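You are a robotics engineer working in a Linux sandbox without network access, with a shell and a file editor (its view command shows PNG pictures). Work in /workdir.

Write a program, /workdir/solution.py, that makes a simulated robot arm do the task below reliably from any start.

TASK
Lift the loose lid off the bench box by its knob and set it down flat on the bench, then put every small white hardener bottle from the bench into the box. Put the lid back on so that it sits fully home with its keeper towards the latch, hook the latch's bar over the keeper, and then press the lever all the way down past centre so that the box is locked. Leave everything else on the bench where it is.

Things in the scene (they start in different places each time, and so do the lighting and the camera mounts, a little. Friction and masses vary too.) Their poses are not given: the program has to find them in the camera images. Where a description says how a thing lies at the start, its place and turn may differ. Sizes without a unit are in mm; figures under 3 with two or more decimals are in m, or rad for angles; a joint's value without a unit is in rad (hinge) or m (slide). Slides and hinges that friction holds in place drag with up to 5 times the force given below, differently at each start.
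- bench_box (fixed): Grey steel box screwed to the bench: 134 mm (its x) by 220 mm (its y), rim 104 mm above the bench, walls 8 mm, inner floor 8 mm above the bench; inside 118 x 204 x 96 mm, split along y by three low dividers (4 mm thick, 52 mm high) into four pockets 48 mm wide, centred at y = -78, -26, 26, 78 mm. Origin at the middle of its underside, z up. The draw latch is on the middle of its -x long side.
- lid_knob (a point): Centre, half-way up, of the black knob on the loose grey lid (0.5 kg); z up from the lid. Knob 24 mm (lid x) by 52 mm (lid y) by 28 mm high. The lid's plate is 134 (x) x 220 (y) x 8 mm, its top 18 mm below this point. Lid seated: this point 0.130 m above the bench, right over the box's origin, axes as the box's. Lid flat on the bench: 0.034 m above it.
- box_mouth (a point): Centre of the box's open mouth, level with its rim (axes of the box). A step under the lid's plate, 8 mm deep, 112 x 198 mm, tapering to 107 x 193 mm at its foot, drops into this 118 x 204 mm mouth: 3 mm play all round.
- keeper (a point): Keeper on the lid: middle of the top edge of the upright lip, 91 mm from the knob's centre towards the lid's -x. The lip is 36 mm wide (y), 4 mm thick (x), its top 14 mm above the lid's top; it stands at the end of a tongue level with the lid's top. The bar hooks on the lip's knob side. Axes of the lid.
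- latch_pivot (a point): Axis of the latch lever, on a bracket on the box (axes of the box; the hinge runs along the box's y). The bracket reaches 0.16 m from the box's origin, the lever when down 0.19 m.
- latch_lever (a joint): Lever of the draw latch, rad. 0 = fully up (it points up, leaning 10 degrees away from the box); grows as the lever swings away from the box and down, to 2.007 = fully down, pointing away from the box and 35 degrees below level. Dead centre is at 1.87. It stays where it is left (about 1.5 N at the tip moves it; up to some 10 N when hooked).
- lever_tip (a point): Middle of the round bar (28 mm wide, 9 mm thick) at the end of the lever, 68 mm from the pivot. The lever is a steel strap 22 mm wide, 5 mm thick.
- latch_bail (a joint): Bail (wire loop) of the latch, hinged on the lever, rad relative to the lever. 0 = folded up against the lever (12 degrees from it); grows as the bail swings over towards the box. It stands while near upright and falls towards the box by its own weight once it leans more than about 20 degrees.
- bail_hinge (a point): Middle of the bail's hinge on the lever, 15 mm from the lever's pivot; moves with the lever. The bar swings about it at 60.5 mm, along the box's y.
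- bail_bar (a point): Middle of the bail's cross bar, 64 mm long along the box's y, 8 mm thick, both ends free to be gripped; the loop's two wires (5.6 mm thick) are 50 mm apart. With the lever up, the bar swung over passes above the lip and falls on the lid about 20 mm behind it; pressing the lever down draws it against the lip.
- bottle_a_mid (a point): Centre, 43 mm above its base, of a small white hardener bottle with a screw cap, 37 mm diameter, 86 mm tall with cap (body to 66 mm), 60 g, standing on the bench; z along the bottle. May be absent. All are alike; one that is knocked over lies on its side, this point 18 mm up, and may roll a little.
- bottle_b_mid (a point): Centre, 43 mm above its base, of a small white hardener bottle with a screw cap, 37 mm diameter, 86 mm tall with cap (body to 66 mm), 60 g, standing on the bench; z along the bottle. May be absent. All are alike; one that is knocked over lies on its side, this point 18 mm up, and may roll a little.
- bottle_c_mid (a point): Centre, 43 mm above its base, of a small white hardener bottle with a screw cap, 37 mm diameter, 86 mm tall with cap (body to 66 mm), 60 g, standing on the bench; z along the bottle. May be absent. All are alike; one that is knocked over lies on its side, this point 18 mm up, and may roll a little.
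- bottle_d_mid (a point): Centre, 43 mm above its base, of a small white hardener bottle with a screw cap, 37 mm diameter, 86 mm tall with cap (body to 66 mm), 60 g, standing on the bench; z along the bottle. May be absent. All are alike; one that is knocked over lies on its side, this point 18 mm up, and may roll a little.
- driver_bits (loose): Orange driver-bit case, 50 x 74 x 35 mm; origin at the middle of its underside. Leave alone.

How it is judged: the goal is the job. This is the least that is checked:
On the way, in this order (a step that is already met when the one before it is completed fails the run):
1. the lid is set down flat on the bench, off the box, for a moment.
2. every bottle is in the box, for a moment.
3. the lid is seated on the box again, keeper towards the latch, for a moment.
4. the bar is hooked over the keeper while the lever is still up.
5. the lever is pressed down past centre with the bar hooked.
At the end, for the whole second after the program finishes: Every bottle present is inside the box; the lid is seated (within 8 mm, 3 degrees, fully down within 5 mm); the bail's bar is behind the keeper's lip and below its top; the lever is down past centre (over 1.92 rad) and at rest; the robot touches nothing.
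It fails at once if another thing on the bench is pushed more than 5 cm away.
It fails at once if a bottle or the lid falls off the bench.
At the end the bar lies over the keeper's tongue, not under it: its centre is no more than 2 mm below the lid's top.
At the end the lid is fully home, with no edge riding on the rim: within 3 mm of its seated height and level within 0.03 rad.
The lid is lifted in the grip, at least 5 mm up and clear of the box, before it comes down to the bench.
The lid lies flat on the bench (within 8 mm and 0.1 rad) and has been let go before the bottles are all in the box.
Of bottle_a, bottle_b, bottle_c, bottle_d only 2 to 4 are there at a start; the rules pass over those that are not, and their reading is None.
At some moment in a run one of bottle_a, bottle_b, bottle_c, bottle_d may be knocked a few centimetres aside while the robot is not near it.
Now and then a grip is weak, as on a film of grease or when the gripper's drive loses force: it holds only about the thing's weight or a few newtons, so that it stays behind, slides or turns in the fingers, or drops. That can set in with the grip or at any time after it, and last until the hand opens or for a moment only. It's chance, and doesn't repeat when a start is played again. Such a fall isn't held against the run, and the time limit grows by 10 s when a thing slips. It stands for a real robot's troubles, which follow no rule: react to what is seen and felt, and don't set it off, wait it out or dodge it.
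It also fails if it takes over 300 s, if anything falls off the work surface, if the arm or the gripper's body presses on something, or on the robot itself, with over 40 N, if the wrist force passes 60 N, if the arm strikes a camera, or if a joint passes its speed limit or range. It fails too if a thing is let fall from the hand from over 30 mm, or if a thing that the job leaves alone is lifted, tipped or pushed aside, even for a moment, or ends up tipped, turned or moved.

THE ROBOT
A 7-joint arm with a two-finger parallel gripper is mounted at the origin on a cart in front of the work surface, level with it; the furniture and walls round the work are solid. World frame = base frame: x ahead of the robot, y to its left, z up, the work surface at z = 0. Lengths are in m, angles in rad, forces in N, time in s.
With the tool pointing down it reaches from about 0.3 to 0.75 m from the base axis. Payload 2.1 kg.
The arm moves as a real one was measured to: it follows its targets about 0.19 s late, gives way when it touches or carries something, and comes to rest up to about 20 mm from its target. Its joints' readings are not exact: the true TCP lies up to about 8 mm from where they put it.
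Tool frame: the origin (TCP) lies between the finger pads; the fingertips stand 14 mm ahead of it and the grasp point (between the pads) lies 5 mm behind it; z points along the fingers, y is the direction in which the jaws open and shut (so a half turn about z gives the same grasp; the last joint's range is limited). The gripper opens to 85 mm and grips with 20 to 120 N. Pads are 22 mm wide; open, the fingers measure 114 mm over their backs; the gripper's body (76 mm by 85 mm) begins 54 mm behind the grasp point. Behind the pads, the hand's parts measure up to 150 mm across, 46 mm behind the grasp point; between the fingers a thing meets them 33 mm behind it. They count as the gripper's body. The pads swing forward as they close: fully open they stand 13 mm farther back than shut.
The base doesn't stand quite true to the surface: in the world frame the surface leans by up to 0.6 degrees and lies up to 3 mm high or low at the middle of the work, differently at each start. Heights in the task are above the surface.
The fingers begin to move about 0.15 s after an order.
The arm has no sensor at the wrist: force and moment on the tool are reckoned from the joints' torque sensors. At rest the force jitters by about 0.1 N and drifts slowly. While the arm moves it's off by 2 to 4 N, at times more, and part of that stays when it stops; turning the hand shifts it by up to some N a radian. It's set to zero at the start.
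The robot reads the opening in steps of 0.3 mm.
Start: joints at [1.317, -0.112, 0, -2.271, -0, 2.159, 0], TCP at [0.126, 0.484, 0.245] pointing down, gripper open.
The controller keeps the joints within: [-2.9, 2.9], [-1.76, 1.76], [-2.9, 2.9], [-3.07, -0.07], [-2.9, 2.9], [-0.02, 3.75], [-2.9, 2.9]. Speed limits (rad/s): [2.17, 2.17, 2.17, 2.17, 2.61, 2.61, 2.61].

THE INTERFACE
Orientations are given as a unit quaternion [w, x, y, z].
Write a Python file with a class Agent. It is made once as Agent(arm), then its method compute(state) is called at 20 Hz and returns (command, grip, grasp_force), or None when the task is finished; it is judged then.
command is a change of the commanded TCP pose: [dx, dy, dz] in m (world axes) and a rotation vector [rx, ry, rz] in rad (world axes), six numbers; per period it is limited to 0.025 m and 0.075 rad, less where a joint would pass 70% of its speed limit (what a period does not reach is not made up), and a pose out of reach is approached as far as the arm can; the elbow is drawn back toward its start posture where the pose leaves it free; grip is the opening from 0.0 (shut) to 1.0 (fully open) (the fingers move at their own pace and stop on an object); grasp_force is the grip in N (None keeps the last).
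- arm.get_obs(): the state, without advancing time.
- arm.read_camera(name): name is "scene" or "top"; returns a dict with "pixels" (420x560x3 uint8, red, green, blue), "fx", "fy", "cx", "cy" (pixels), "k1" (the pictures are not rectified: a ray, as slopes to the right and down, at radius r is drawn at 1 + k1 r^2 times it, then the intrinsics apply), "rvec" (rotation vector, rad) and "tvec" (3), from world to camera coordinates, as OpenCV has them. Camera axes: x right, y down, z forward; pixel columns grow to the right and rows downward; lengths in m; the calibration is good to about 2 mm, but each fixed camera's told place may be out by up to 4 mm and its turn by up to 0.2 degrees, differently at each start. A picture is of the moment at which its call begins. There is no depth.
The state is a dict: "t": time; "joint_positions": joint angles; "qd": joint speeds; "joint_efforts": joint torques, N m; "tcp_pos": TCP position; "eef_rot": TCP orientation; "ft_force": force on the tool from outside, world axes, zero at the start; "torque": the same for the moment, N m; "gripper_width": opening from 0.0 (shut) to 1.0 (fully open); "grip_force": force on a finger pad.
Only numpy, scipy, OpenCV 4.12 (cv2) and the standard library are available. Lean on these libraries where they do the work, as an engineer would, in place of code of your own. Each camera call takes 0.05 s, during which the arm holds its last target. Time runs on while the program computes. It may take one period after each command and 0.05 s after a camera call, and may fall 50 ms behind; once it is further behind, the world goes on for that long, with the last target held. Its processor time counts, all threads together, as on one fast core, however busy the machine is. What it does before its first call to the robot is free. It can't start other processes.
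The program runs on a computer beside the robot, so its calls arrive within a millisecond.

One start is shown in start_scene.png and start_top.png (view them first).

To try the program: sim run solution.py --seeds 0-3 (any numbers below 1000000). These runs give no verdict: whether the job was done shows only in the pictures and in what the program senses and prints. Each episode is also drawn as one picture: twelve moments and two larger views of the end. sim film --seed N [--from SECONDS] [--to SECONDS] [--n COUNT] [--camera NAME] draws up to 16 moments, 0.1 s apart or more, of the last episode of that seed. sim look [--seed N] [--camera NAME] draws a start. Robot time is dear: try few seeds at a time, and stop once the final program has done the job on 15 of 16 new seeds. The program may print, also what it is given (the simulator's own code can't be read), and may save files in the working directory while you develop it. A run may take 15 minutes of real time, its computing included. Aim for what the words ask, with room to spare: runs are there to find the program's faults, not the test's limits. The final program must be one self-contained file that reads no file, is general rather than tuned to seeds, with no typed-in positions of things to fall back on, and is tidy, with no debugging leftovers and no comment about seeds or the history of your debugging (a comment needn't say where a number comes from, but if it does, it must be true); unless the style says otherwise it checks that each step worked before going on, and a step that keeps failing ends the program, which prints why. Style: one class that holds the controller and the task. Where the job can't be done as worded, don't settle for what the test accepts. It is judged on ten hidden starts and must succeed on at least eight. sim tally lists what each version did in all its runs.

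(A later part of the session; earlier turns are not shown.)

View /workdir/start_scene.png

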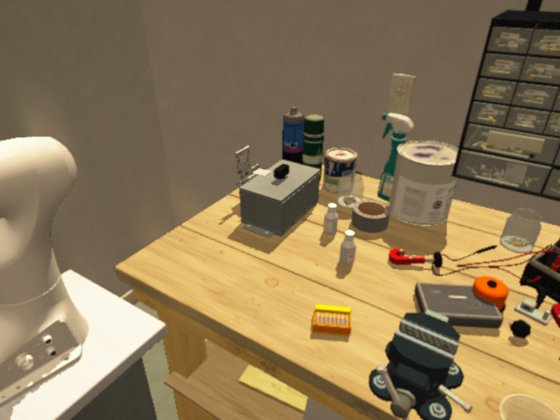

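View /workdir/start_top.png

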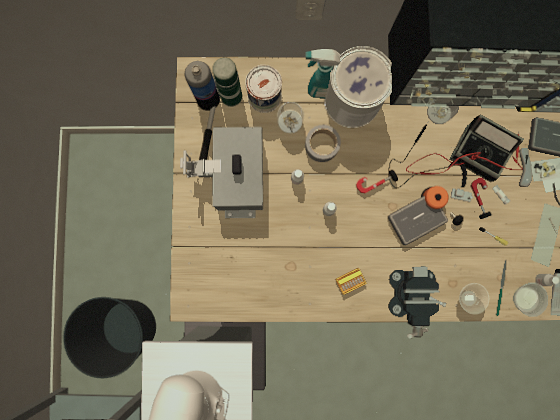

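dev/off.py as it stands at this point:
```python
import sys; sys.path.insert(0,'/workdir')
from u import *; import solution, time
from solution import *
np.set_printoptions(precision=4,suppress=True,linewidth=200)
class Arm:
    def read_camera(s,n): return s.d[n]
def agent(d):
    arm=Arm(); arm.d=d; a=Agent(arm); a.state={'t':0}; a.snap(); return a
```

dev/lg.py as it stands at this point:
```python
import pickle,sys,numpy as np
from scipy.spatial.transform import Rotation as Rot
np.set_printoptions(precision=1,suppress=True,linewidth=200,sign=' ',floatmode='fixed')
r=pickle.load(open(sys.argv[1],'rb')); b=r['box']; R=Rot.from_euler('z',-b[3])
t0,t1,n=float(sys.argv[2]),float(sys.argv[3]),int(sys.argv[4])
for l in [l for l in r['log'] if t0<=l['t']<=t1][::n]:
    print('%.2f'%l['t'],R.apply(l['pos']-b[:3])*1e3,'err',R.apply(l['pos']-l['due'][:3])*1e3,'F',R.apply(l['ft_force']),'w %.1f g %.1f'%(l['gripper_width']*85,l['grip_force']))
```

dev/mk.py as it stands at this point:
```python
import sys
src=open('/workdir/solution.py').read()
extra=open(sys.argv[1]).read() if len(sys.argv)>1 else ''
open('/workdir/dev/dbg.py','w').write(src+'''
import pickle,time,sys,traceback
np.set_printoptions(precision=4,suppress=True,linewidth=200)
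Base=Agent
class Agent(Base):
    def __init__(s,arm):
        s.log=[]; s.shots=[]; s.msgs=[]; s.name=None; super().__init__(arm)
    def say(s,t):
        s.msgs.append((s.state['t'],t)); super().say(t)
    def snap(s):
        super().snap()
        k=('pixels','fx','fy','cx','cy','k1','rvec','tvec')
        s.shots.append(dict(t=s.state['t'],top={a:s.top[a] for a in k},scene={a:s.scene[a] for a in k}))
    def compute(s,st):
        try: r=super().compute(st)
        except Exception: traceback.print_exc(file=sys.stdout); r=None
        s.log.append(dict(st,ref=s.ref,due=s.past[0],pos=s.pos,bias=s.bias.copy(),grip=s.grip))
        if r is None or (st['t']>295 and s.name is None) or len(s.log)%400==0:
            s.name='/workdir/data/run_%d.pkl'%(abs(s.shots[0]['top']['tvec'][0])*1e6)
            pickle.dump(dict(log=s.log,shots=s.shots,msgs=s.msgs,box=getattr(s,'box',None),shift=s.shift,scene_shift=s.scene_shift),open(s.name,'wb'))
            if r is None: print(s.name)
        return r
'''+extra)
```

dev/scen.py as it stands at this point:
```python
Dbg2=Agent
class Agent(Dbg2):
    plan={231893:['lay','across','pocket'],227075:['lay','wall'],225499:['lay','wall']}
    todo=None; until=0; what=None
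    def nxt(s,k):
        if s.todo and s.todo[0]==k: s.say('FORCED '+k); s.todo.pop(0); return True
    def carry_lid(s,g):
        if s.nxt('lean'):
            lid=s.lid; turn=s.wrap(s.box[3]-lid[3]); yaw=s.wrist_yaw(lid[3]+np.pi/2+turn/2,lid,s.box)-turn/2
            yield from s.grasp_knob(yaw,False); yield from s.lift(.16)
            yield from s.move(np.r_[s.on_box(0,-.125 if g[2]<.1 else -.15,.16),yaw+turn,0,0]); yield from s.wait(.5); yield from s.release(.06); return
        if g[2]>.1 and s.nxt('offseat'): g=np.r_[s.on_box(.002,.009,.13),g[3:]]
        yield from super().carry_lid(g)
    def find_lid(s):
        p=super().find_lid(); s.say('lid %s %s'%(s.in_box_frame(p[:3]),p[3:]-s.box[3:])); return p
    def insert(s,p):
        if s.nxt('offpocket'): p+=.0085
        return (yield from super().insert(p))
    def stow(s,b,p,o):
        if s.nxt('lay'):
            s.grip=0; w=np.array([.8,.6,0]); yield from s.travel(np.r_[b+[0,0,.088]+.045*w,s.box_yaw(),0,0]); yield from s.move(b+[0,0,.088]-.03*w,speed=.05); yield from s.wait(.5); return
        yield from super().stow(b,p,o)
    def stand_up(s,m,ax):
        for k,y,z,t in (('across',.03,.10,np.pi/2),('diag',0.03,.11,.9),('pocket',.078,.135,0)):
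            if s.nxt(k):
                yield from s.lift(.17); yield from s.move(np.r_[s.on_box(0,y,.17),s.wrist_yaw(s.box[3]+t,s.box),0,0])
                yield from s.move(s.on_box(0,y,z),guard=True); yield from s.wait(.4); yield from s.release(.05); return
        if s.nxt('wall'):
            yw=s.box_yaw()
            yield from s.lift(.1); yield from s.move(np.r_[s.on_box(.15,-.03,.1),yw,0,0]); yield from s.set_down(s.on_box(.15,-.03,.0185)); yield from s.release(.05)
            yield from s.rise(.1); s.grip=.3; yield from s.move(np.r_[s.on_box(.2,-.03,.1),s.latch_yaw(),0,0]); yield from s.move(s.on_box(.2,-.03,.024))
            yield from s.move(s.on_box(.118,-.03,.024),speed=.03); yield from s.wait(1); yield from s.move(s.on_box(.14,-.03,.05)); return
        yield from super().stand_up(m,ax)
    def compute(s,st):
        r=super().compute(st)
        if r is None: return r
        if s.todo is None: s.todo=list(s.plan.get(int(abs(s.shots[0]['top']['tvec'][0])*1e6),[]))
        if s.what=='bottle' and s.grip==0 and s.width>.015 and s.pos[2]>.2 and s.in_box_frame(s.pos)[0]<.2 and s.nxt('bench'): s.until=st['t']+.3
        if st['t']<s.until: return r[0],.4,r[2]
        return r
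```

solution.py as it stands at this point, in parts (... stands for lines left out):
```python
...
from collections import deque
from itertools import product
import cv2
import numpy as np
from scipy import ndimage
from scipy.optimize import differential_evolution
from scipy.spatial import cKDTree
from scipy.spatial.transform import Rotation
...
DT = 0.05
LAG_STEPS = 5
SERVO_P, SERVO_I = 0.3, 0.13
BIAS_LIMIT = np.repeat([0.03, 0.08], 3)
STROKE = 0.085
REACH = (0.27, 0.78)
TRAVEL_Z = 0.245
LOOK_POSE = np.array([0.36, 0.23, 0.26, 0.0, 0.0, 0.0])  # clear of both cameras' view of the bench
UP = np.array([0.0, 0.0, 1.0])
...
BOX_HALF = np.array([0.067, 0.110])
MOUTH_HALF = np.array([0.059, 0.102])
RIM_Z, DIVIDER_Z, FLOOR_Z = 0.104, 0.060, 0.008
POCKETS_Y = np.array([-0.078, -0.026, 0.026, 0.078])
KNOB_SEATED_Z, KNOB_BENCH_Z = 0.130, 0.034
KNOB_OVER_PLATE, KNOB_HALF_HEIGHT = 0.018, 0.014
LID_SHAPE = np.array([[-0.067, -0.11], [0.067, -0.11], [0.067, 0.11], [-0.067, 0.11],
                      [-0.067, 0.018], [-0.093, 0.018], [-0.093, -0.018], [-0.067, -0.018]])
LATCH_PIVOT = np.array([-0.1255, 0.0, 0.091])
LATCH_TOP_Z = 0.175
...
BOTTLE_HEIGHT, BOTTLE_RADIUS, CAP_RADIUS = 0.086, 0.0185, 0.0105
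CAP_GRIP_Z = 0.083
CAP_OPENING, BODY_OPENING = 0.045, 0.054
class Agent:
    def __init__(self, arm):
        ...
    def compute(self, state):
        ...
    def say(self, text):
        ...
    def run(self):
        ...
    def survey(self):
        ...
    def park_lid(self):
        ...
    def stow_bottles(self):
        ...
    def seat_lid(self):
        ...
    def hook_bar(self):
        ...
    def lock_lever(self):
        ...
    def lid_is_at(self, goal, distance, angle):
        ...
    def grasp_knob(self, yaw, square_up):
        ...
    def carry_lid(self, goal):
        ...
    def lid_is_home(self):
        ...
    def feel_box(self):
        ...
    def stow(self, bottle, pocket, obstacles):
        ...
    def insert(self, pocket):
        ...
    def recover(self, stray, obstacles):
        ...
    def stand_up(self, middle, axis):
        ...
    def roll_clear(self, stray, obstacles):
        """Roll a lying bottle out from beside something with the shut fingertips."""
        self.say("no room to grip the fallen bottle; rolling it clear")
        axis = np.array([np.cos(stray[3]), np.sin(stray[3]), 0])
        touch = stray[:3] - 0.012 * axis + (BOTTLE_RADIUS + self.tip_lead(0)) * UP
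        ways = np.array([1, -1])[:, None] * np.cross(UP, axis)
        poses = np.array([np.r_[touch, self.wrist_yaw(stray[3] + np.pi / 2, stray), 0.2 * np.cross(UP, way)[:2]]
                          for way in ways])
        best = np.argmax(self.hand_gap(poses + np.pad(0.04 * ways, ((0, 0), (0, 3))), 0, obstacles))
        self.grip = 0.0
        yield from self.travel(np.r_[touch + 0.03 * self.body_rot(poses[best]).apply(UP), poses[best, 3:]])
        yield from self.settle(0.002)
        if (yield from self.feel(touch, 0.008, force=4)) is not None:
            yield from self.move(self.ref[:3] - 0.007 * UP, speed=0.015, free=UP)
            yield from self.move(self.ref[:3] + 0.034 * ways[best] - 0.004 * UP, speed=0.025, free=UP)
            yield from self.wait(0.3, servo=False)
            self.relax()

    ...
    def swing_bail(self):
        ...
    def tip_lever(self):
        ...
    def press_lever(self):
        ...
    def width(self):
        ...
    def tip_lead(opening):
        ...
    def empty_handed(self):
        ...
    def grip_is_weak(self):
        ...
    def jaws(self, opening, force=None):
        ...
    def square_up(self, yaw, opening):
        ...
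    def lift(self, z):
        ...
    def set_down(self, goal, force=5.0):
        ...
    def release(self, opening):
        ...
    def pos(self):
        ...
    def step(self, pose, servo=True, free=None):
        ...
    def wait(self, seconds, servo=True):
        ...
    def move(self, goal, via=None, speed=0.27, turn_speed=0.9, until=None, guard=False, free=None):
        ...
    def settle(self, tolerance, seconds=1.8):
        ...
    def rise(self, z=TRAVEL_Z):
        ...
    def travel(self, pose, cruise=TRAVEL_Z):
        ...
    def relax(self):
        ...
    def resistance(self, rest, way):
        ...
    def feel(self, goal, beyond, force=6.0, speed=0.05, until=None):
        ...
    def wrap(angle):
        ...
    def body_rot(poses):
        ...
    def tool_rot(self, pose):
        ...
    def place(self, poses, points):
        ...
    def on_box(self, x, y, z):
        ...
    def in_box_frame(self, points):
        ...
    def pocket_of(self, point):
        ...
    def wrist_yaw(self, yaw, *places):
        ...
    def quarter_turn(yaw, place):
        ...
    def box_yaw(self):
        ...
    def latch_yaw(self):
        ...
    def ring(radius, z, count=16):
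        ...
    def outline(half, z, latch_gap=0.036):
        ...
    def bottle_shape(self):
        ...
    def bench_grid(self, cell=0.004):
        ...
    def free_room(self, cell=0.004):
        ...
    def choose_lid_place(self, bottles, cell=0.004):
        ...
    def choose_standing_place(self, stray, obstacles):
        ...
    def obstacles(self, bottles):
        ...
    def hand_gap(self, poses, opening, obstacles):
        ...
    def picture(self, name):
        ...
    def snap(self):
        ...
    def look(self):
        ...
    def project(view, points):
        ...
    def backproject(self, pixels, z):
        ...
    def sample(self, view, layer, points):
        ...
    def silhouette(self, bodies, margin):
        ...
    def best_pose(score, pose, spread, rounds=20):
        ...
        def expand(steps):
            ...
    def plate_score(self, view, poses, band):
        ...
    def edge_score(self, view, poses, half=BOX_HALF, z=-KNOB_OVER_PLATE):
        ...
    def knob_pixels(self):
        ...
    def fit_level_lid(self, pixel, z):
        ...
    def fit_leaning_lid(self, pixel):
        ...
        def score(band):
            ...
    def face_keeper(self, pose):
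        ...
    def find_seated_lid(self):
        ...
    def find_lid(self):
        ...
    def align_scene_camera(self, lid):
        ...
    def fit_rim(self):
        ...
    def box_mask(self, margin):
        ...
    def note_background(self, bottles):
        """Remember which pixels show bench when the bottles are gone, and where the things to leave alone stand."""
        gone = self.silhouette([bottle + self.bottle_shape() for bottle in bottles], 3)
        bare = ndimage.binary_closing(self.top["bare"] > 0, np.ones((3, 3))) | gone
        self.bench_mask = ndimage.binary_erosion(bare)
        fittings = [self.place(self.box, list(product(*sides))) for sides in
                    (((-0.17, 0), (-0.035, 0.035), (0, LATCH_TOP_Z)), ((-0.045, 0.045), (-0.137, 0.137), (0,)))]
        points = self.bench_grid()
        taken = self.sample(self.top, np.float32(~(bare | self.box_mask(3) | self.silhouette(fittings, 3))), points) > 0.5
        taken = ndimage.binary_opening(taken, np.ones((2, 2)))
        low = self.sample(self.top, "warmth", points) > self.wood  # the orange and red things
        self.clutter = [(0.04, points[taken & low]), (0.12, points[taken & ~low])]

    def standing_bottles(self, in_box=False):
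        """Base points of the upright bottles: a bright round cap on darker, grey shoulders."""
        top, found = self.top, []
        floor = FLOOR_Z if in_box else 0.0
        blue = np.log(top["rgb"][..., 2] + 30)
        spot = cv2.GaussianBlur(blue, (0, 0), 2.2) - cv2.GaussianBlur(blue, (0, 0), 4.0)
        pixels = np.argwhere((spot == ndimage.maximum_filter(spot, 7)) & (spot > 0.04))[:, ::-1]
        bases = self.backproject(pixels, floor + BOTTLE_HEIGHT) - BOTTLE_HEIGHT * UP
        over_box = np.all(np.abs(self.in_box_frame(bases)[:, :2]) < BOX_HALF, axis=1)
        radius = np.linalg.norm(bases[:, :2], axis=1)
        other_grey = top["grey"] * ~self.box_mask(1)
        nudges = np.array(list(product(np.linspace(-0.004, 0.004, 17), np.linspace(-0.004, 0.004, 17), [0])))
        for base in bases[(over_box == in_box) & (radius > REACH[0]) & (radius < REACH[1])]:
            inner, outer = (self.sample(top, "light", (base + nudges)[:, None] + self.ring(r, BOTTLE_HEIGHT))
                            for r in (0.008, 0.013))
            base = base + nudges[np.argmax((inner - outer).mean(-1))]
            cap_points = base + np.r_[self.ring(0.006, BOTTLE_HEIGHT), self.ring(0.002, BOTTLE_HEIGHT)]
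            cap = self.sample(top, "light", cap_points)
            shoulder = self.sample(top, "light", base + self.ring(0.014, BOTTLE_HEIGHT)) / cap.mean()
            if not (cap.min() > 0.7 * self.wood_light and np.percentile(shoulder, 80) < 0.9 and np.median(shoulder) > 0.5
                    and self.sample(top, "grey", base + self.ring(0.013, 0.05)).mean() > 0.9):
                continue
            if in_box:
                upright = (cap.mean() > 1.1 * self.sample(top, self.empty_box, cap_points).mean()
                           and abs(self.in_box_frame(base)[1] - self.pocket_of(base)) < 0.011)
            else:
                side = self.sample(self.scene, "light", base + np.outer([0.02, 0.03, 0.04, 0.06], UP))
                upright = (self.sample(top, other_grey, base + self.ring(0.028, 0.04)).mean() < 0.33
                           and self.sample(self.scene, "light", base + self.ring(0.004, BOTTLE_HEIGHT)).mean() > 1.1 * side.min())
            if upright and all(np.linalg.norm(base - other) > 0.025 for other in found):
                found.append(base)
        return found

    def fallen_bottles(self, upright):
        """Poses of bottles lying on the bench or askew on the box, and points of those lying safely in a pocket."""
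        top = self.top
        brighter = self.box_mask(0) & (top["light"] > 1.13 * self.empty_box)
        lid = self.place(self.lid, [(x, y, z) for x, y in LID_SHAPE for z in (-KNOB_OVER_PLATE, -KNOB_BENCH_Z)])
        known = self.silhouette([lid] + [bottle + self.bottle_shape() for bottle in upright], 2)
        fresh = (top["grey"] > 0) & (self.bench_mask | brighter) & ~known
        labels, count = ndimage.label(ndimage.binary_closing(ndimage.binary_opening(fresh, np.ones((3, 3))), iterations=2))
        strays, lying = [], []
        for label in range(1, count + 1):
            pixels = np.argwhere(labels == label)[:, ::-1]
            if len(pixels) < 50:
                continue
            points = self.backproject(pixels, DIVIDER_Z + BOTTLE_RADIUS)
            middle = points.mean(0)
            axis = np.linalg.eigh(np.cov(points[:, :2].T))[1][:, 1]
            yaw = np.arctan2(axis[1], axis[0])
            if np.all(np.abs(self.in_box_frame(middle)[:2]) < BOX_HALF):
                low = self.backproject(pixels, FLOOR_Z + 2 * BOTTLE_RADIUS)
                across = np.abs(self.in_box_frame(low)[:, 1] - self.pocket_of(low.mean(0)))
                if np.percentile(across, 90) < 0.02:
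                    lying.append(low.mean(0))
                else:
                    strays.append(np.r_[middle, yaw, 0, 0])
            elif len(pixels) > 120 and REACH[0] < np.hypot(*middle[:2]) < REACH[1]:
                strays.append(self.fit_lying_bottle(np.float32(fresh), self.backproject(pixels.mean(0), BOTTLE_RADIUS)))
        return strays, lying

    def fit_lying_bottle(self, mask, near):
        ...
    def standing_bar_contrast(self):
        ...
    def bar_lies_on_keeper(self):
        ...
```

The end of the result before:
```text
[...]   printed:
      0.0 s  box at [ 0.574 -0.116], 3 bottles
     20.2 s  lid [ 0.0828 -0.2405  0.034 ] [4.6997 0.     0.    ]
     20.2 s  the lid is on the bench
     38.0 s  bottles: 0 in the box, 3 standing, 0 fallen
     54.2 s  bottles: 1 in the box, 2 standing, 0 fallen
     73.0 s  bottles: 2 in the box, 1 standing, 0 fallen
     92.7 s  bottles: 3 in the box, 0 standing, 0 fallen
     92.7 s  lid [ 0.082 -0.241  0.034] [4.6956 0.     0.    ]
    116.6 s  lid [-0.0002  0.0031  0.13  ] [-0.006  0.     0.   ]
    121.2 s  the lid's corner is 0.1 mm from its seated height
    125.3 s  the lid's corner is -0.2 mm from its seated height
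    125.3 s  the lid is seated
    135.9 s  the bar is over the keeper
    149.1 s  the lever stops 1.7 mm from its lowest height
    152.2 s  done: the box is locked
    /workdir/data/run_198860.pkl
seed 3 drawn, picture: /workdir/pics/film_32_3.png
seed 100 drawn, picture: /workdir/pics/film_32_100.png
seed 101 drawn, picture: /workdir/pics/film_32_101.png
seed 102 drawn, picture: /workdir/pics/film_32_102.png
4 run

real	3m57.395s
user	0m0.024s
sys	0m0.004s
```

```bash
cd /workdir; cat > dev/t6.py <<'E'
from off import *
for f in map(int,sys.argv[1:]):
    r=pickle.load(open(f'data/run_{f}.pkl','rb')); arm=Arm(); arm.d=r['shots'][0]; a=Agent(arm); a.state={'t':0}; a.survey()
    tl=[m[0] for m in r['msgs'] if 'is on the bench' in m[1]][0]; tb=[m[0] for m in r['msgs'] if m[1].startswith('bottles')]
    print(r['shift']*1e3)
    for s in r['shots']:
        arm.d=s
        if s['t']==tl: a.snap(); a.lid=a.find_lid(); a.box=a.fit_rim(); a.empty_box=a.top['light']
        if s['t'] in tb:
            a.snap(); st,sw=a.standing_bottles(),a.standing_bottles(True); x,l=a.fallen_bottles(st+sw)
            if x: print(s['t'],[(a.in_box_frame(p[:3]),p[3]-a.box[3]) for p in x])
    print([(a.in_box_frame(b)[:2]-[0,a.pocket_of(b)])*1e3 for b in sw])
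E
python3 dev/t6.py 225499 264726 254845 198860; python3 dev/lg.py data/run_225499.pkl 104.5 109.5 3
```

```text
  0.0 s  box at [ 0.589 -0.19 ], 2 bottles
[ 1.5455 -3.792   0.2484]
47.8667 [(array([ 0.1765, -0.1123,  0.0185]), np.float64(5.502768016952043))]
67.9 [(array([ 0.1766, -0.1126,  0.0185]), np.float64(5.502949893376579))]
100.4 [(array([ 0.0916, -0.0377,  0.0185]), np.float64(4.633720242592641))]
112.1083 [(array([ 0.0878, -0.0347,  0.0185]), np.float64(4.624831525208737))]
123.4 [(array([ 0.0974, -0.035 ,  0.0185]), np.float64(4.672216318977842))]
135.2083 [(array([ 0.1062, -0.0323,  0.0185]), np.float64(4.681936120754514))]
146.725 [(array([ 0.1185, -0.0299,  0.0185]), np.float64(4.669401732090435))]
170.3083 [(array([ 0.1779, -0.1438,  0.0185]), np.float64(4.931262369694629))]
[array([ 1.3477, -0.5274]), array([0.325 , 2.1786])]
  0.0 s  box at [ 0.621 -0.123], 3 bottles
[ 5.5389  0.2686 -0.1108]
[array([0.0572, 0.0875]), array([ 1.5071, -1.3281]), array([1.6288, 1.2483])]
  0.0 s  box at [ 0.562 -0.121], 3 bottles
[ 1.9269 -5.0881 -0.1639]
[array([ 1.8544, -0.5448]), array([-0.2432,  1.5646]), array([ 1.5776, -0.3103])]
  0.0 s  box at [ 0.574 -0.116], 3 bottles
[-2.1257 -8.2426  0.0016]
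[array([ 0.7727, -0.6157]), array([-0.3745,  0.5992]), array([ 3.0541, -0.3218])]
104.51 [ 97.7 -24.1  81.8] err [-0.8  2.1  1.4] F [ 2.3 -0.6 -1.8] w 0.0 g 0.0
104.66 [ 97.0 -23.7  81.1] err [-0.8  2.5  3.7] F [ 2.9 -1.1 -1.7] w 0.0 g 0.0
104.81 [ 96.0 -24.8  77.6] err [-0.6  1.3  6.2] F [ 2.1 -1.4 -1.9] w 0.0 g 0.0
104.96 [ 95.0 -26.1  71.9] err [-0.5 -0.1  6.2] F [ 3.0 -0.4 -0.7] w 0.0 g 0.0
105.11 [ 94.4 -26.5  66.2] err [-0.2 -0.5  4.9] F [ 2.0 -1.4 -1.7] w 0.0 g 0.0
105.26 [ 94.3 -26.4  62.2] err [ 0.3 -0.5  3.9] F [ 2.5 -1.3 -1.6] w 0.0 g 0.0
105.41 [ 94.2 -26.2  59.4] err [ 0.8 -0.4  4.0] F [ 3.0 -2.3 -2.3] w 0.0 g 0.0
105.56 [ 93.9 -26.0  56.8] err [ 1.1 -0.2  4.4] F [ 1.9 -1.2 -2.3] w 0.0 g 0.0
105.71 [ 93.4 -25.8  53.9] err [ 1.2 -0.0  4.5] F [ 2.6 -1.9 -2.5] w 0.0 g 0.0
105.86 [ 92.8 -25.8  50.9] err [ 1.2 -0.1  4.4] F [ 3.1 -2.3 -1.4] w 0.0 g 0.0
106.01 [ 92.6 -25.6  48.6] err [ 1.6  0.1  5.0] F [ 3.1 -1.5  1.2] w -0.0 g 0.5
106.16 [ 92.8 -25.4  48.5] err [ 2.4  0.2  7.9] F [ 3.1 -2.5  1.9] w -0.0 g 1.8
106.31 [ 92.7 -25.4  48.5] err [  2.9   0.2  10.8] F [ 3.6 -3.2  4.0] w -0.0 g 2.7
106.46 [ 92.7 -25.3  48.4] err [-0.0  0.0 -0.0] F [ 3.5 -3.4  4.4] w -0.0 g 2.8
106.61 [ 93.0 -25.4  48.6] err [ 0.3 -0.1  0.4] F [ 3.2 -1.6 -0.2] w 0.0 g 0.6
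106.76 [ 93.0 -25.5  48.6] err [ 0.3 -0.1  3.1] F [ 3.2 -1.3 -0.9] w 0.0 g 0.3
106.91 [ 92.8 -25.5  48.6] err [ 0.1 -0.1  6.2] F [ 3.5 -1.3  0.3] w 0.0 g 0.9
107.06 [ 92.8 -25.5  48.6] err [-0.1 -0.2  7.1] F [ 3.6 -0.9  1.0] w 0.0 g 0.9
107.21 [ 93.5 -26.0  48.5] err [-1.2 -0.5  7.3] F [ 2.3 -1.1  0.6] w 0.0 g 0.9
107.36 [ 95.9 -27.4  48.3] err [-2.5 -1.6  7.6] F [ 2.2 -1.9  0.3] w 0.0 g 1.0
107.51 [100.4 -28.9  47.8] err [-2.8 -2.7  7.6] F [ 1.2 -1.5 -0.4] w 0.0 g 1.0
107.66 [107.1 -29.0  47.0] err [-1.7 -2.4  7.4] F [ 2.2 -1.8 -0.0] w 0.0 g 1.0
107.81 [114.1 -28.1  46.3] err [-0.2 -1.1  7.4] F [ 3.5 -3.6  3.1] w 0.0 g 1.8
107.96 [119.8 -26.7  44.9] err [ 0.4  0.8  6.6] F [ 2.6 -1.8  0.7] w 0.0 g 1.4
108.11 [123.4 -26.4  44.0] err [-0.1  1.4  6.2] F [ 3.2 -2.6  0.2] w 0.0 g 1.2
108.26 [126.0 -26.4  43.3] err [-0.1  1.5  5.8] F [ 3.9 -1.3  1.5] w -0.0 g 1.2
108.41 [127.4 -26.4  42.2] err [ 0.8  1.6  4.8] F [ 2.3 -1.3  0.5] w -0.0 g 0.4
108.56 [126.7 -26.4  40.3] err [-0.3  0.0 -0.5] F [ 2.8 -1.7 -1.6] w -0.0 g 0.3
108.71 [126.0 -25.6  40.7] err [-0.9  0.9 -1.1] F [ 3.3  0.3 -2.9] w 0.0 g 0.0
108.86 [126.8 -22.6  46.7] err [-0.1  3.9 -8.2] F [ 2.2 -1.0 -2.7] w 0.0 g 0.0
109.01 [128.9 -20.5  63.3] err [  1.9   5.9 -16.6] F [ 2.4 -0.5 -3.0] w 0.0 g 0.0
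109.16 [130.3 -20.5  95.7] err [  3.3   5.9 -17.0] F [ 2.3 -2.2 -4.3] w 0.0 g 0.0
109.31 [129.9 -22.2 138.6] err [  2.9   4.2 -10.5] F [ 3.7 -0.5 -2.9] w 0.0 g 0.0
109.46 [127.5 -25.0 180.2] err [ 0.5  1.4 -4.5] F [ 2.8 -1.5 -1.7] w 0.0 g 0.0
```

```bash
cd /workdir; python3 - <<'E'
s=open('solution.py').read()
a='''            yield from self.move(self.ref[:3] + 0.034 * ways[best] - 0.004 * UP, speed=0.025, free=UP)
            yield from self.wait(0.3, servo=False)
            self.relax()
'''
assert a in s
s=s.replace(a,'''            yield from self.move(self.ref[:3] + 0.026 * ways[best] - 0.002 * UP, speed=0.025, free=UP)
            yield from self.move(self.ref[:3] + 0.008 * ways[best] + 0.035 * UP)
''')
open('solution.py','w').write(s)
E
cat >> dev/scen.py <<'E'
    def stand_up(s,m,ax,_o=stand_up):
        if s.todo==[] and int(abs(s.shots[0]['top']['tvec'][0])*1e6)==225499: raise RuntimeError('scenario over')
        yield from _o(s,m,ax)
E
sed -i 's/yield from super().stand_up(m,ax)/yield from Dbg2.stand_up(s,m,ax)/' dev/scen.py
python3 dev/mk.py dev/scen.py; sim run dev/dbg.py --seeds 3; python3 dev/t6.py 225499; sed -n 1,330p solution.py; awk 'length>125' solution.py
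```

```text
seed 3: ran (166.32 s, 4.62 s of it while the program computed)
  peaks (forces smoothed over 0.04 s; joint_speed as a share of its limit): {'wrist_N': 10.86, 'joint_speed': 0.68}
  printed:
      0.0 s  box at [ 0.589 -0.19 ], 2 bottles
      9.7 s  the grip does not hold
     15.8 s  lid [-0.0006 -0.0005  0.13  ] [-0.0183  0.      0.    ]
     15.8 s  the lid is not at its place on the bench
     35.2 s  lid [ 0.0034 -0.236   0.034 ] [1.5834 0.     0.    ]
     35.2 s  the lid is on the bench
     53.3 s  bottles: 0 in the box, 2 standing, 0 fallen
     53.3 s  FORCED lay
     62.2 s  bottles: 0 in the box, 1 standing, 1 fallen
     82.1 s  bottles: 1 in the box, 0 standing, 1 fallen
     97.0 s  FORCED wall
    114.5 s  bottles: 1 in the box, 0 standing, 1 fallen
    114.5 s  no room to grip the fallen bottle; rolling it clear
    125.8 s  bottles: 1 in the box, 0 standing, 1 fallen
    125.8 s  no room to grip the fallen bottle; rolling it clear
    137.2 s  bottles: 1 in the box, 0 standing, 1 fallen
    144.7 s  the grip does not hold
    151.6 s  bottles: 1 in the box, 0 standing, 1 fallen
    165.0 s  stopping: scenario over
    /workdir/data/run_225499.pkl
seed 3 drawn, picture: /workdir/pics/film_33_3.png
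1 run
  0.0 s  box at [ 0.589 -0.19 ], 2 bottles
[ 1.6634 -3.8622  0.2485]
62.1667 [(array([ 0.1507, -0.1306,  0.0185]), np.float64(5.452367967194377))]
82.125 [(array([ 0.1509, -0.1307,  0.0185]), np.float64(5.458311107038927))]
114.55 [(array([ 0.0907, -0.0377,  0.0185]), np.float64(4.750259538509917))]
125.7833 [(array([ 0.101 , -0.0351,  0.0185]), np.float64(4.671946573481341))]
137.175 [(array([ 0.1125, -0.0328,  0.0185]), np.float64(4.660198583229831))]
151.625 [(array([ 0.1154, -0.0328,  0.0185]), np.float64(4.67206243795175))]
[array([0.322 , 2.1801])]
"""Open the bench box, stow the hardener bottles, put the lid back and latch it.

Things are located in the top camera's frame; the scene camera is aligned to it on the lid, and the
arm's readings are aligned to it by touching the lid and the box's walls. A pose is the array
(x, y, z, yaw, tilt about x, tilt about y). Motions are generators that yield one command a period.
"""
from collections import deque
from itertools import product

import cv2
import numpy as np
from scipy import ndimage
from scipy.optimize import differential_evolution
from scipy.spatial import cKDTree
from scipy.spatial.transform import Rotation

# Arm and hand
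DT = 0.05
LAG_STEPS = 5
SERVO_P, SERVO_I = 0.3, 0.13
BIAS_LIMIT = np.repeat([0.03, 0.08], 3)
STROKE = 0.085
REACH = (0.27, 0.78)
TRAVEL_Z = 0.245
LOOK_POSE = np.array([0.36, 0.23, 0.26, 0.0, 0.0, 0.0])  # clear of both cameras' view of the bench
UP = np.array([0.0, 0.0, 1.0])

# Box, lid and latch, in their own axes
BOX_HALF = np.array([0.067, 0.110])
MOUTH_HALF = np.array([0.059, 0.102])
RIM_Z, DIVIDER_Z, FLOOR_Z = 0.104, 0.060, 0.008
POCKETS_Y = np.array([-0.078, -0.026, 0.026, 0.078])
KNOB_SEATED_Z, KNOB_BENCH_Z = 0.130, 0.034
KNOB_OVER_PLATE, KNOB_HALF_HEIGHT = 0.018, 0.014
LID_SHAPE = np.array([[-0.067, -0.11], [0.067, -0.11], [0.067, 0.11], [-0.067, 0.11],
                      [-0.067, 0.018], [-0.093, 0.018], [-0.093, -0.018], [-0.067, -0.018]])
LATCH_PIVOT = np.array([-0.1255, 0.0, 0.091])
LATCH_TOP_Z = 0.175

# Bottles
BOTTLE_HEIGHT, BOTTLE_RADIUS, CAP_RADIUS = 0.086, 0.0185, 0.0105
CAP_GRIP_Z = 0.083
CAP_OPENING, BODY_OPENING = 0.045, 0.054


class Agent:
    def __init__(self, arm):
        self.arm = arm
        self.task = self.run()
        self.ref = None                     # pose the hand is being led along
        self.shift = np.zeros(3)            # arm's readings minus the top camera's frame
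        self.scene_shift = np.zeros(2)      # correction of the scene camera, pixels
        self.bias, self.error = np.zeros(6), np.zeros(6)
        self.forces, self.pad_forces = deque(maxlen=6), deque(maxlen=2)
        self.grip, self.grip_force = 1.0, 60.0
        self.top = self.scene = None        # latest pictures
        self.box = self.lid = None          # poses of the box's origin and of the lid's knob
        self.wood = None                    # the bench's colour in the top camera

    def compute(self, state):
        self.state = state
        self.rot = Rotation.from_quat(state["eef_rot"], scalar_first=True)
        self.forces.append(np.asarray(state["ft_force"]))
        self.pad_forces.append(state["grip_force"])
        if self.ref is None:
            axis = self.rot.apply([1, 0, 0])
            self.ref = np.r_[self.pos, np.arctan2(axis[1], axis[0]), 0, 0]
            self.past = deque([self.ref] * LAG_STEPS, maxlen=LAG_STEPS)
            self.sent_pos, self.sent_rot = self.pos, self.rot
        try:
            return next(self.task), self.grip, self.grip_force
        except StopIteration:
            return None
        except RuntimeError as why:
            self.say(f"stopping: {why}")
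            return None

    def say(self, text):
        print(f"{self.state['t']:5.1f} s  {text}")

    # -------------------------------------------------------------------- task
    def run(self):
        self.survey()
        yield from self.park_lid()
        yield from self.feel_box()
        yield from self.stow_bottles()
        yield from self.seat_lid()
        yield from self.hook_bar()
        yield from self.lock_lever()
        self.say("done: the box is locked")

    def survey(self):
        self.snap()
        lid = self.find_seated_lid()
        self.box = lid * [1, 1, 0, 1, 1, 1]
        self.align_scene_camera(lid)
        bottles = self.standing_bottles()
        if not bottles:
            raise RuntimeError("no bottle is to be seen on the bench")
        self.bottle_count = len(bottles)
        self.note_background(bottles)
        self.bar_contrast = self.standing_bar_contrast()
        self.lid, self.lid_place = lid, self.choose_lid_place(bottles)
        self.say(f"box at {self.box[:2].round(3)}, {len(bottles)} bottles")

    def park_lid(self):
        for _ in range(5):
            yield from self.carry_lid(self.lid_place)
            yield from self.look()
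            self.lid = self.find_lid()
            if self.lid_is_at(self.lid_place, 0.025, 0.3):
                self.box = self.fit_rim()
                self.empty_box = self.top["light"]
                self.say("the lid is on the bench")
                return
            self.say("the lid is not at its place on the bench")
        raise RuntimeError("the lid could not be set down on the bench")

    def stow_bottles(self):
        for _ in range(self.bottle_count + 11):
            yield from self.look()
            standing, stowed = self.standing_bottles(), self.standing_bottles(in_box=True)
            strays, lying = self.fallen_bottles(standing + stowed)
            inside = [self.pocket_of(bottle) for bottle in stowed]
            inside += {self.pocket_of(bottle) for bottle in lying} - set(inside)  # a lying cap can pass for an upright one
            self.say(f"bottles: {len(inside)} in the box, {len(standing)} standing, {len(strays)} fallen")
            askew = [stray for stray in strays if stray[2] > DIVIDER_Z]
            free = [y for y in POCKETS_Y if y not in inside]
            if standing and free and not askew:
                bottle = min(standing, key=lambda b: np.linalg.norm(b - self.box[:3]))
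                pocket = min(free, key=lambda y: abs(y - self.in_box_frame(bottle)[1]))
                others = [b for b in standing + stowed if b is not bottle]
                yield from self.stow(bottle, pocket, self.obstacles(others))
            elif askew or (strays and len(inside) < self.bottle_count):
                yield from self.recover((askew or strays)[0], self.obstacles(standing + stowed))
            elif not standing and len(stowed + lying) >= self.bottle_count:
                return
        raise RuntimeError("not every bottle could be found and put in the box")

    def seat_lid(self):
        seat = self.box + KNOB_SEATED_Z * np.eye(6)[2]
        self.lid = self.find_lid()
        for _ in range(5):
            if self.standing_bar_contrast() < 0.4 * self.bar_contrast:
                raise RuntimeError("the bail has fallen into the lid's way")
            yield from self.carry_lid(seat)
            yield from self.look()
            self.lid = self.find_lid()
            if self.lid_is_at(seat, 0.009, 0.05) and (yield from self.lid_is_home()):
                self.say("the lid is seated")
                return
            self.say("the lid is not seated")
        raise RuntimeError("the lid could not be seated")

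    def hook_bar(self):
        self.unhooked = self.top["rgb"]
        for _ in range(3):
            yield from self.swing_bail()
            yield from self.look()
            if self.bar_lies_on_keeper():
                self.say("the bar is over the keeper")
                return
            self.say("the bar is not over the keeper")
        raise RuntimeError("the bar could not be hooked over the keeper")

    def lock_lever(self):
        for _ in range(3):
            yield from self.tip_lever()
            if (yield from self.press_lever()):
                break
            self.say("the lever did not reach its stop")
        else:
            yield from self.rise()
            raise RuntimeError("the lever could not be pressed past centre")
        yield from self.look()
        if not self.bar_lies_on_keeper():
            raise RuntimeError("the bar has come off the keeper")

    # --------------------------------------------------------------------- lid
    def lid_is_at(self, goal, distance, angle):
        off = self.lid - goal
        return (np.linalg.norm(off[:2]) < distance and abs(off[2]) < 0.005
                and abs(self.wrap(off[3])) < angle and np.linalg.norm(off[4:]) < 0.06)

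    def grasp_knob(self, yaw, square_up):
        """Feel for the plate with open fingers, then close on the knob just above it."""
        lid, self.grip = self.lid, 1.0
        normal = self.body_rot(lid).apply(UP)
        plate = lid[:3] + normal * (self.tip_lead(STROKE) - KNOB_OVER_PLATE)
        first_yaw = self.quarter_turn(yaw, lid) if square_up else yaw
        yield from self.travel(np.r_[plate + 0.05 * normal, first_yaw, lid[4:]])
        yield from self.settle(0.003)
        short = yield from self.feel(plate, 0.02, force=5)
        if short is None or short > 0.02:
            return False
        if not self.shift.any():  # the first touch is on the seated lid, whose height is known
            self.shift = short * UP
            self.relax()
            short = 0.0
        yield from self.move(plate + (short + 0.016) * normal)
        yield from self.settle(0.0015)
        if square_up and not (yield from self.square_up(yaw, STROKE)):
            return False
        yield from self.jaws(0, 100)
        self.relax()
        return 0.018 < self.width < 0.03

    def carry_lid(self, goal):
        lid = self.lid
        turn = self.wrap(goal[3] - lid[3])
        yaw = self.wrist_yaw(lid[3] + np.pi / 2 + turn / 2, lid, goal) - turn / 2
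        height = KNOB_SEATED_Z + 0.036
        square_up = lid[2] < KNOB_BENCH_Z + 0.015 and goal[2] > RIM_Z
        if (yield from self.grasp_knob(yaw, square_up)) and (yield from self.lift(height)):
            if self.ref[4:].any():
                yield from self.move(np.r_[self.ref[:4], 0, 0], until=self.empty_handed)
            # Near the box the lid keeps to the box's long axis, which clears the latch.
            away = self.in_box_frame(max(lid[:3], goal[:3], key=lambda p: np.linalg.norm((p - self.box[:3])[:2])))
            gate_yaw = yaw + turn / 2 + self.wrap(self.box[3] - lid[3] - turn / 2)
            gate = np.r_[self.on_box(0, np.clip(away[1], -0.19, 0.19), height), gate_yaw, 0, 0]
            yield from self.move(np.r_[goal[:2], height, yaw + turn, 0, 0], via=gate, speed=0.2, until=self.empty_handed)
            yield from self.move(np.r_[goal[:2], height - 0.01], until=self.empty_handed)
            yield from self.settle(0.001 if goal[2] > RIM_Z else 0.004)
            short = yield from self.set_down(goal[:3] - 0.001 * UP, force=11)
            if short is not None and short > 0.004:  # let a lid that has turned in the fingers come level
                self.grip_force = 20
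                yield from self.wait(0.4, servo=False)
                yield from self.set_down(goal[:3] - 0.001 * UP, force=9)
        yield from self.release(0.06)

    def lid_is_home(self):
        """Press on the plate near two opposite corners: an edge riding on the rim raises one by 6 mm or more."""
        self.grip = 0.0
        z = KNOB_SEATED_Z - KNOB_OVER_PLATE + self.tip_lead(0)
        for side, cruise in ((-1, TRAVEL_Z), (1, z + 0.055)):
            spot = self.on_box(0.04 * side, 0.07 * side, z)
            yield from self.travel(np.r_[spot + 0.02 * UP, self.box_yaw(), 0, 0], cruise)
            yield from self.wait(0.3)
            short = yield from self.feel(spot, 0.008)
            if short is None or short > 0.003:
                return False
            self.say(f"the lid's corner is {1000 * short:.1f} mm from its seated height")
        return True

    def feel_box(self):
        """Touch the four inner walls to learn where the arm's readings put the box."""
        self.grip = 0.0
        z = RIM_Z - 0.012 + self.tip_lead(0)
        yield from self.travel(np.r_[self.on_box(0, 0, z), self.box_yaw(), 0, 0])
        for axis, finger_half in ((0, 0.012), (1, 0.011)):
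            way = np.eye(3)[axis]
            offsets = []
            for side, margin in ((1, 0.022), (-1, 0.01)):
                wall = way * (side * (MOUTH_HALF[axis] - finger_half) + sum(offsets)) + z * UP
                yield from self.move(self.on_box(*(wall - side * margin * way)))
                yield from self.wait(0.3)
                short = yield from self.feel(self.on_box(*wall), margin)
                if short is None or (offsets and abs(short) > 0.006):
                    raise RuntimeError("the box's walls are not felt where they are seen")
                offsets.append(sum(offsets) - side * short)
            self.shift = self.shift + self.body_rot(self.box).apply(way * np.mean(offsets))
            self.relax()
        yield from self.move(self.on_box(0, -0.07, z + 0.005))

    # ----------------------------------------------------------------- bottles
    def stow(self, bottle, pocket, obstacles):
        yaw = self.box_yaw()
        grasp = bottle + CAP_GRIP_Z * UP
        turns = np.radians(np.arange(-90, 90, 15))
        gaps = self.hand_gap(np.array([np.r_[grasp, yaw + t, 0, 0] for t in turns]), CAP_OPENING, obstacles)
        roomy = gaps.min() > 0.006
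        first_yaw = (self.quarter_turn(yaw, bottle) if roomy
                     else yaw + turns[np.argmax(np.minimum(gaps, 0.012) - 0.001 * np.abs(turns))])
        self.grip = CAP_OPENING / STROKE
        yield from self.travel(np.r_[grasp + 0.04 * UP, first_yaw, 0, 0])
        yield from self.settle(0.002)
        if not (yield from self.move(grasp, speed=0.05, guard=True)):
            return
        yield from self.settle(0.0015)
        if roomy and not (yield from self.square_up(yaw, CAP_OPENING)):
            return
        yield from self.jaws(0, 40)
        start = self.in_box_frame(bottle)
        height = CAP_GRIP_Z + 0.025 + (LATCH_TOP_Z if start[0] < -BOX_HALF[0] else RIM_Z)
        if (yield from self.lift(height)):
            # Coming in along the pocket keeps the bottle off the dividers should it slip.
            lane = np.r_[self.on_box(np.clip(start[0], 0, 0.12), pocket, height), yaw, 0, 0]
            yield from self.move(np.r_[self.on_box(0, pocket, height), yaw, 0, 0], via=lane, until=self.empty_handed)
            if not (yield from self.insert(pocket)):
                self.say("the bottle does not go into its pocket; putting it back")
                yield from self.rise(height)
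                yield from self.move(np.r_[grasp[:2], height, yaw if roomy else first_yaw, 0, 0])
                yield from self.set_down(grasp)
        yield from self.release(CAP_OPENING)

    def insert(self, pocket):
        """Lower the held bottle into a pocket; False if it keeps landing on an edge."""
        z = CAP_GRIP_Z + RIM_Z + 0.012
        for aside in (0.0, 0.004, -0.004):
            yield from self.move(self.on_box(0, pocket + aside, z), until=self.empty_handed)
            yield from self.settle(0.0015)
            short = yield from self.set_down(self.on_box(0, pocket + aside, FLOOR_Z + CAP_GRIP_Z))
            if short is None or short < 0.025:
                return True
            z = self.pos[2] + 0.015
        return False

    def recover(self, stray, obstacles):
        """Take a fallen bottle (pose of its middle, yaw towards its cap) to a free place and stand it up."""
        on_bench = stray[2] < DIVIDER_Z
        axis = np.array([np.cos(stray[3]), np.sin(stray[3]), 0])
        yaw = self.wrist_yaw(stray[3], stray)
        options = list(product((-0.008, -0.025, 0.008), (0, 0.18, -0.18, 0.35, -0.35)))
        poses = np.array([np.r_[stray[:3] + along * axis, yaw, lean * axis[:2]] for along, lean in options])
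        gaps = self.hand_gap(poses, BODY_OPENING, obstacles)
        best = np.argmax(np.minimum(gaps, 0.01) - 0.0002 * np.arange(len(options)))
        if on_bench and gaps[best] < 0.001:
            yield from self.roll_clear(stray, obstacles)
            return
        spot = self.choose_standing_place(stray, obstacles)
        spot[3] = self.wrist_yaw(spot[3], spot)
        grasp, self.grip = poses[best], BODY_OPENING / STROKE
        yield from self.travel(np.r_[grasp[:3] + 0.05 * self.body_rot(grasp).apply(UP), grasp[3:]])
        yield from self.settle(0.002)
        yield from self.feel(grasp[:3], 0.0, force=5)
        yield from self.jaws(0, 60)
        height = 0.05 + (LATCH_TOP_Z if self.in_box_frame(stray[:3])[0] < -BOX_HALF[0] else RIM_Z + 0.01)
        lying = False
        if self.width < 2 * BOTTLE_RADIUS + 0.005 and (yield from self.lift(height)):
            axis = Rotation.from_euler("z", spot[3] - yaw).apply(axis)
        points = [(x * a, y * b, z) for x, y, z in sections for a, b in product(np.linspace(-1, 1, 5), np.linspace(-1, 1, 13))
        pose = poses[np.argmax(self.sample(self.top, self.top["light"] * self.top["grey"], self.place(poses, tongue)).mean(-1))]
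                           and self.sample(self.scene, "light", base + self.ring(0.004, BOTTLE_HEIGHT)).mean() > 1.1 * side.min())
```

```bash
cd /workdir; python3 - <<'E'
import pickle,numpy as np
np.set_printoptions(precision=3,suppress=True,linewidth=200)
for f in (264726,235408):
    r=pickle.load(open(f'data/run_{f}.pkl','rb')); L={l['t']:l for l in r['log']}
    for s in r['shots'][1:]: l=L[s['t']]; print('%.0f'%s['t'],l['tcp_pos'],l['joint_positions'])
    q=np.array([l['joint_positions'] for l in r['log']]); print(q.min(0),q.max(0))
E
```

```text
20 [0.36  0.23  0.257] [ 0.322 -0.347  0.227 -2.468  0.11   2.115  0.488]
38 [0.363 0.225 0.259] [ 0.242 -0.367  0.301 -2.476  0.116  2.121  0.463]
57 [0.365 0.226 0.26 ] [ 0.256 -0.365  0.287 -2.476  0.109  2.13   0.469]
76 [0.363 0.225 0.258] [ 0.231 -0.369  0.312 -2.48   0.124  2.127  0.458]
96 [0.365 0.226 0.26 ] [ 0.239 -0.366  0.303 -2.475  0.116  2.129  0.463]
119 [0.365 0.226 0.26 ] [ 0.263 -0.364  0.281 -2.474  0.104  2.129  0.472]
138 [0.365 0.227 0.26 ] [ 0.393 -0.353  0.16  -2.475  0.055  2.134  0.521]
156 [0.364 0.228 0.26 ] [ 0.423 -0.354  0.133 -2.476  0.045  2.132  0.532]
[-0.774 -0.574 -0.511 -2.789 -0.176  1.907 -0.768] [ 1.317  0.753  0.312 -1.348  0.148  2.891  1.807]
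16 [0.358 0.23  0.259] [ 0.101 -0.39   0.438 -2.477  0.206  2.11   0.403]
36 [0.358 0.23  0.259] [-0.005 -0.408  0.535 -2.47   0.256  2.092  0.358]
54 [0.364 0.218 0.258] [ 0.186 -0.383  0.341 -2.49   0.135  2.129  0.434]
70 [0.367 0.219 0.259] [ 0.178 -0.377  0.348 -2.483  0.137  2.131  0.432]
87 [0.37  0.226 0.254] [ 0.223 -0.329  0.302 -2.452  0.134  2.119  0.445]
107 [0.363 0.218 0.258] [ 0.177 -0.386  0.349 -2.49   0.141  2.125  0.43 ]
124 [0.367 0.219 0.259] [ 0.195 -0.375  0.332 -2.482  0.13   2.132  0.438]
143 [0.368 0.22  0.259] [ 0.208 -0.37   0.319 -2.479  0.123  2.133  0.443]
173 [0.37  0.222 0.258] [-0.51  -0.586  0.955 -2.431  0.533  1.998  0.111]
193 [0.367 0.219 0.259] [ 0.225 -0.369  0.302 -2.48   0.116  2.131  0.449]
216 [0.368 0.22  0.259] [ 0.202 -0.372  0.324 -2.48   0.126  2.134  0.441]
233 [0.368 0.221 0.259] [ 0.344 -0.355  0.192 -2.477  0.068  2.136  0.496]
251 [0.367 0.222 0.259] [ 0.385 -0.354  0.154 -2.477  0.054  2.135  0.509]
[-1.241 -0.942 -0.541 -2.82  -0.348  1.465 -2.373] [ 1.317  1.004  0.962 -1.14   1.317  2.903  1.702]
```

```bash
cd /workdir; python3 - <<'E'
s=open('solution.py').read()
def rep(a,b):
    global s
    assert s.count(a)==1,a
    s=s.replace(a,b)
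rep('''        brighter = self.box_mask(0) & (top["light"] > 1.13 * self.empty_box)
''','''        brighter = self.box_mask(0) & (top["light"] > 1.13 * self.empty_box)
        if len(upright) >= self.bottle_count:  # none seems missing, so a shifting shadow must not pass for one
            brighter &= top["light"] > 1.1 * self.steel_light
''')
rep('''        self.bench_mask = ndimage.binary_erosion(bare)
''','''        self.bench_mask = ndimage.binary_erosion(bare)
        self.steel_light = np.percentile(self.top["light"][self.box_mask(0)], 80)
''')
rep('''        points = [(x * a, y * b, z) for x, y, z in sections for a, b in product(np.linspace(-1, 1, 5), np.linspace(-1, 1, 13))
                  if max(abs(a), abs(b)) == 1]
''','''        border = [(a, b) for a, b in product(np.linspace(-1, 1, 5), np.linspace(-1, 1, 13)) if 1 in (abs(a), abs(b))]
        points = [(x * a, y * b, z) for x, y, z in sections for a, b in border]
''')
rep('''        pose = poses[np.argmax(self.sample(self.top, self.top["light"] * self.top["grey"], self.place(poses, tongue)).mean(-1))]
''','''        shine = self.sample(self.top, self.top["light"] * self.top["grey"], self.place(poses, tongue))
        pose = poses[np.argmax(shine.mean(-1))]
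''')
rep('''                side = self.sample(self.scene, "light", base + np.outer([0.02, 0.03, 0.04, 0.06], UP))
''','''                side = self.sample(self.scene, "light", base + np.outer([0.02, 0.03, 0.04, 0.06], UP))
                crown = self.sample(self.scene, "light", base + self.ring(0.004, BOTTLE_HEIGHT))
''')
rep('''and self.sample(self.scene, "light", base + self.ring(0.004, BOTTLE_HEIGHT)).mean() > 1.1 * side.min())''','''and crown.mean() > 1.1 * side.min())''')
rep('''            inside += {self.pocket_of(bottle) for bottle in lying} - set(inside)  # a lying cap can pass for an upright one
''','''            # The cap of a bottle lying in a pocket can pass for an upright bottle: count such a pocket once.
            inside += {self.pocket_of(bottle) for bottle in lying} - set(inside)
''')
rep("seat = self.box + KNOB_SEATED_Z * np.eye(6)[2]","seat = np.r_[self.on_box(0, 0, KNOB_SEATED_Z), self.box[3:]]")
rep('''        """Take a fallen bottle (pose of its middle, yaw towards its cap) to a free place and stand it up."""''','''        """Take a fallen bottle (pose of its middle, yaw towards its cap) to a free place and stand it up.

        One taken out of the box is only laid down, since the way it sits in the fingers is not known.
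        """''')
open('solution.py','w').write(s)
E
python3 dev/t6.py 231893 235408 | tail -20; time sim run solution.py --seeds 200-203
```

```text
  0.0 s  box at [ 0.604 -0.1  ], 2 bottles
[ 6.4505 -9.3324  0.1331]
46.8 [(array([ 0.139 , -0.0842,  0.0185]), np.float64(4.382850860300438))]
60.4 [(array([ 0.1369, -0.0837,  0.0185]), np.float64(4.382924532928483))]
79.7417 [(array([ 0.1369, -0.0837,  0.0185]), np.float64(4.381139369511077))]
91.6083 [(array([ 0.1346, -0.0806,  0.0185]), np.float64(4.3748080078823675))]
110.5 [(array([-0.0012,  0.0267,  0.0785]), np.float64(-1.5833788933426216))]
127.2583 [(array([ 0.2052, -0.1307,  0.0185]), np.float64(4.976822977066975))]
[array([-20.2083,  -8.8405]), array([1.5968, 1.4253])]
  0.0 s  box at [ 0.611 -0.183], 4 bottles
[ 8.577  -5.3243 -0.8118]
70.075 [(array([-0.0256, -0.0194,  0.0785]), np.float64(2.7730902338512102))]
86.9583 [(array([ 0.1942, -0.2557,  0.0185]), np.float64(6.3216729285049675))]
106.5083 [(array([ 0.1941, -0.2558,  0.0185]), np.float64(6.320770040318844))]
123.5917 [(array([ 0.1948, -0.2576,  0.0185]), np.float64(6.372569001395724))]
142.9333 [(array([ 0.1954, -0.2566,  0.0185]), np.float64(6.41107309659073))]
[array([ 0.3804, -0.102 ]), array([ 0.2544, -0.0939]), array([ 0.3934, -1.5582]), array([-0.3493,  2.0319])]
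seed 200: ran (137.47 s, 1.62 s of it while the program computed)
  peaks (forces smoothed over 0.04 s; joint_speed as a share of its limit): {'wrist_N': 27.31, 'joint_speed': 0.6}
  printed:
      0.0 s  box at [ 0.644 -0.134], 2 bottles
     19.9 s  the lid is on the bench
     38.0 s  bottles: 0 in the box, 2 standing, 0 fallen
     57.5 s  bottles: 1 in the box, 1 standing, 0 fallen
     77.6 s  bottles: 2 in the box, 0 standing, 0 fallen
    104.4 s  the lid's corner is -1.1 mm from its seated height
    108.5 s  the lid's corner is 0.3 mm from its seated height
    108.5 s  the lid is seated
    119.2 s  the bar is over the keeper
    132.9 s  the lever stops -1.0 mm from its lowest height
    136.1 s  done: the box is locked
seed 201: ran (136.88 s, 1.38 s of it while the program computed)
  peaks (forces smoothed over 0.04 s; joint_speed as a share of its limit): {'wrist_N': 29.69, 'joint_speed': 0.69}
  printed:
      0.0 s  box at [ 0.585 -0.123], 2 bottles
     20.9 s  the lid is on the bench
     39.4 s  bottles: 0 in the box, 2 standing, 0 fallen
     58.8 s  bottles: 1 in the box, 1 standing, 0 fallen
     76.0 s  bottles: 2 in the box, 0 standing, 0 fallen
    103.7 s  the lid's corner is -0.3 mm from its seated height
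    108.1 s  the lid's corner is -0.0 mm from its seated height
    108.1 s  the lid is seated
    118.6 s  the bar is over the keeper
    132.4 s  the lever stops 0.5 mm from its lowest height
    135.5 s  done: the box is locked
seed 202: ran (154.24 s, 1.34 s of it while the program computed)
  peaks (forces smoothed over 0.04 s; joint_speed as a share of its limit): {'wrist_N': 30.14, 'joint_speed': 0.59}
  printed:
      0.0 s  box at [ 0.653 -0.173], 2 bottles
     21.5 s  the lid is on the bench
     39.6 s  bottles: 0 in the box, 2 standing, 0 fallen
     48.6 s  the grip does not hold
     53.2 s  bottles: 0 in the box, 2 standing, 0 fallen
     72.3 s  bottles: 1 in the box, 1 standing, 0 fallen
     92.5 s  bottles: 2 in the box, 0 standing, 0 fallen
    120.4 s  the lid's corner is -0.2 mm from its seated height
    124.5 s  the lid's corner is -0.5 mm from its seated height
    124.5 s  the lid is seated
    135.1 s  the bar is over the keeper
    149.8 s  the lever stops -0.7 mm from its lowest height
    152.8 s  done: the box is locked
seed 203: ran (169.97 s, 1.72 s of it while the program computed)
  peaks (forces smoothed over 0.04 s; joint_speed as a share of its limit): {'wrist_N': 27.84, 'joint_speed': 0.61}
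  printed:
      0.0 s  box at [ 0.568 -0.191], 3 bottles
     19.9 s  the lid is on the bench
     38.8 s  bottles: 0 in the box, 3 standing, 0 fallen
     55.6 s  bottles: 1 in the box, 2 standing, 0 fallen
     74.3 s  bottles: 2 in the box, 1 standing, 0 fallen
     83.8 s  the grip does not hold
     90.3 s  bottles: 2 in the box, 1 standing, 0 fallen
    109.4 s  bottles: 3 in the box, 0 standing, 0 fallen
    136.8 s  the lid's corner is -0.9 mm from its seated height
    141.4 s  the lid's corner is -0.0 mm from its seated height
    141.4 s  the lid is seated
    152.1 s  the bar is over the keeper
    165.4 s  the lever stops -0.3 mm from its lowest height
    168.6 s  done: the box is locked
seed 200 drawn, picture: /workdir/pics/film_37_200.png
seed 201 drawn, picture: /workdir/pics/film_37_201.png
seed 202 drawn, picture: /workdir/pics/film_37_202.png
seed 203 drawn, picture: /workdir/pics/film_37_203.png
4 run

real	3m15.735s
user	0m0.027s
sys	0m0.004s
```

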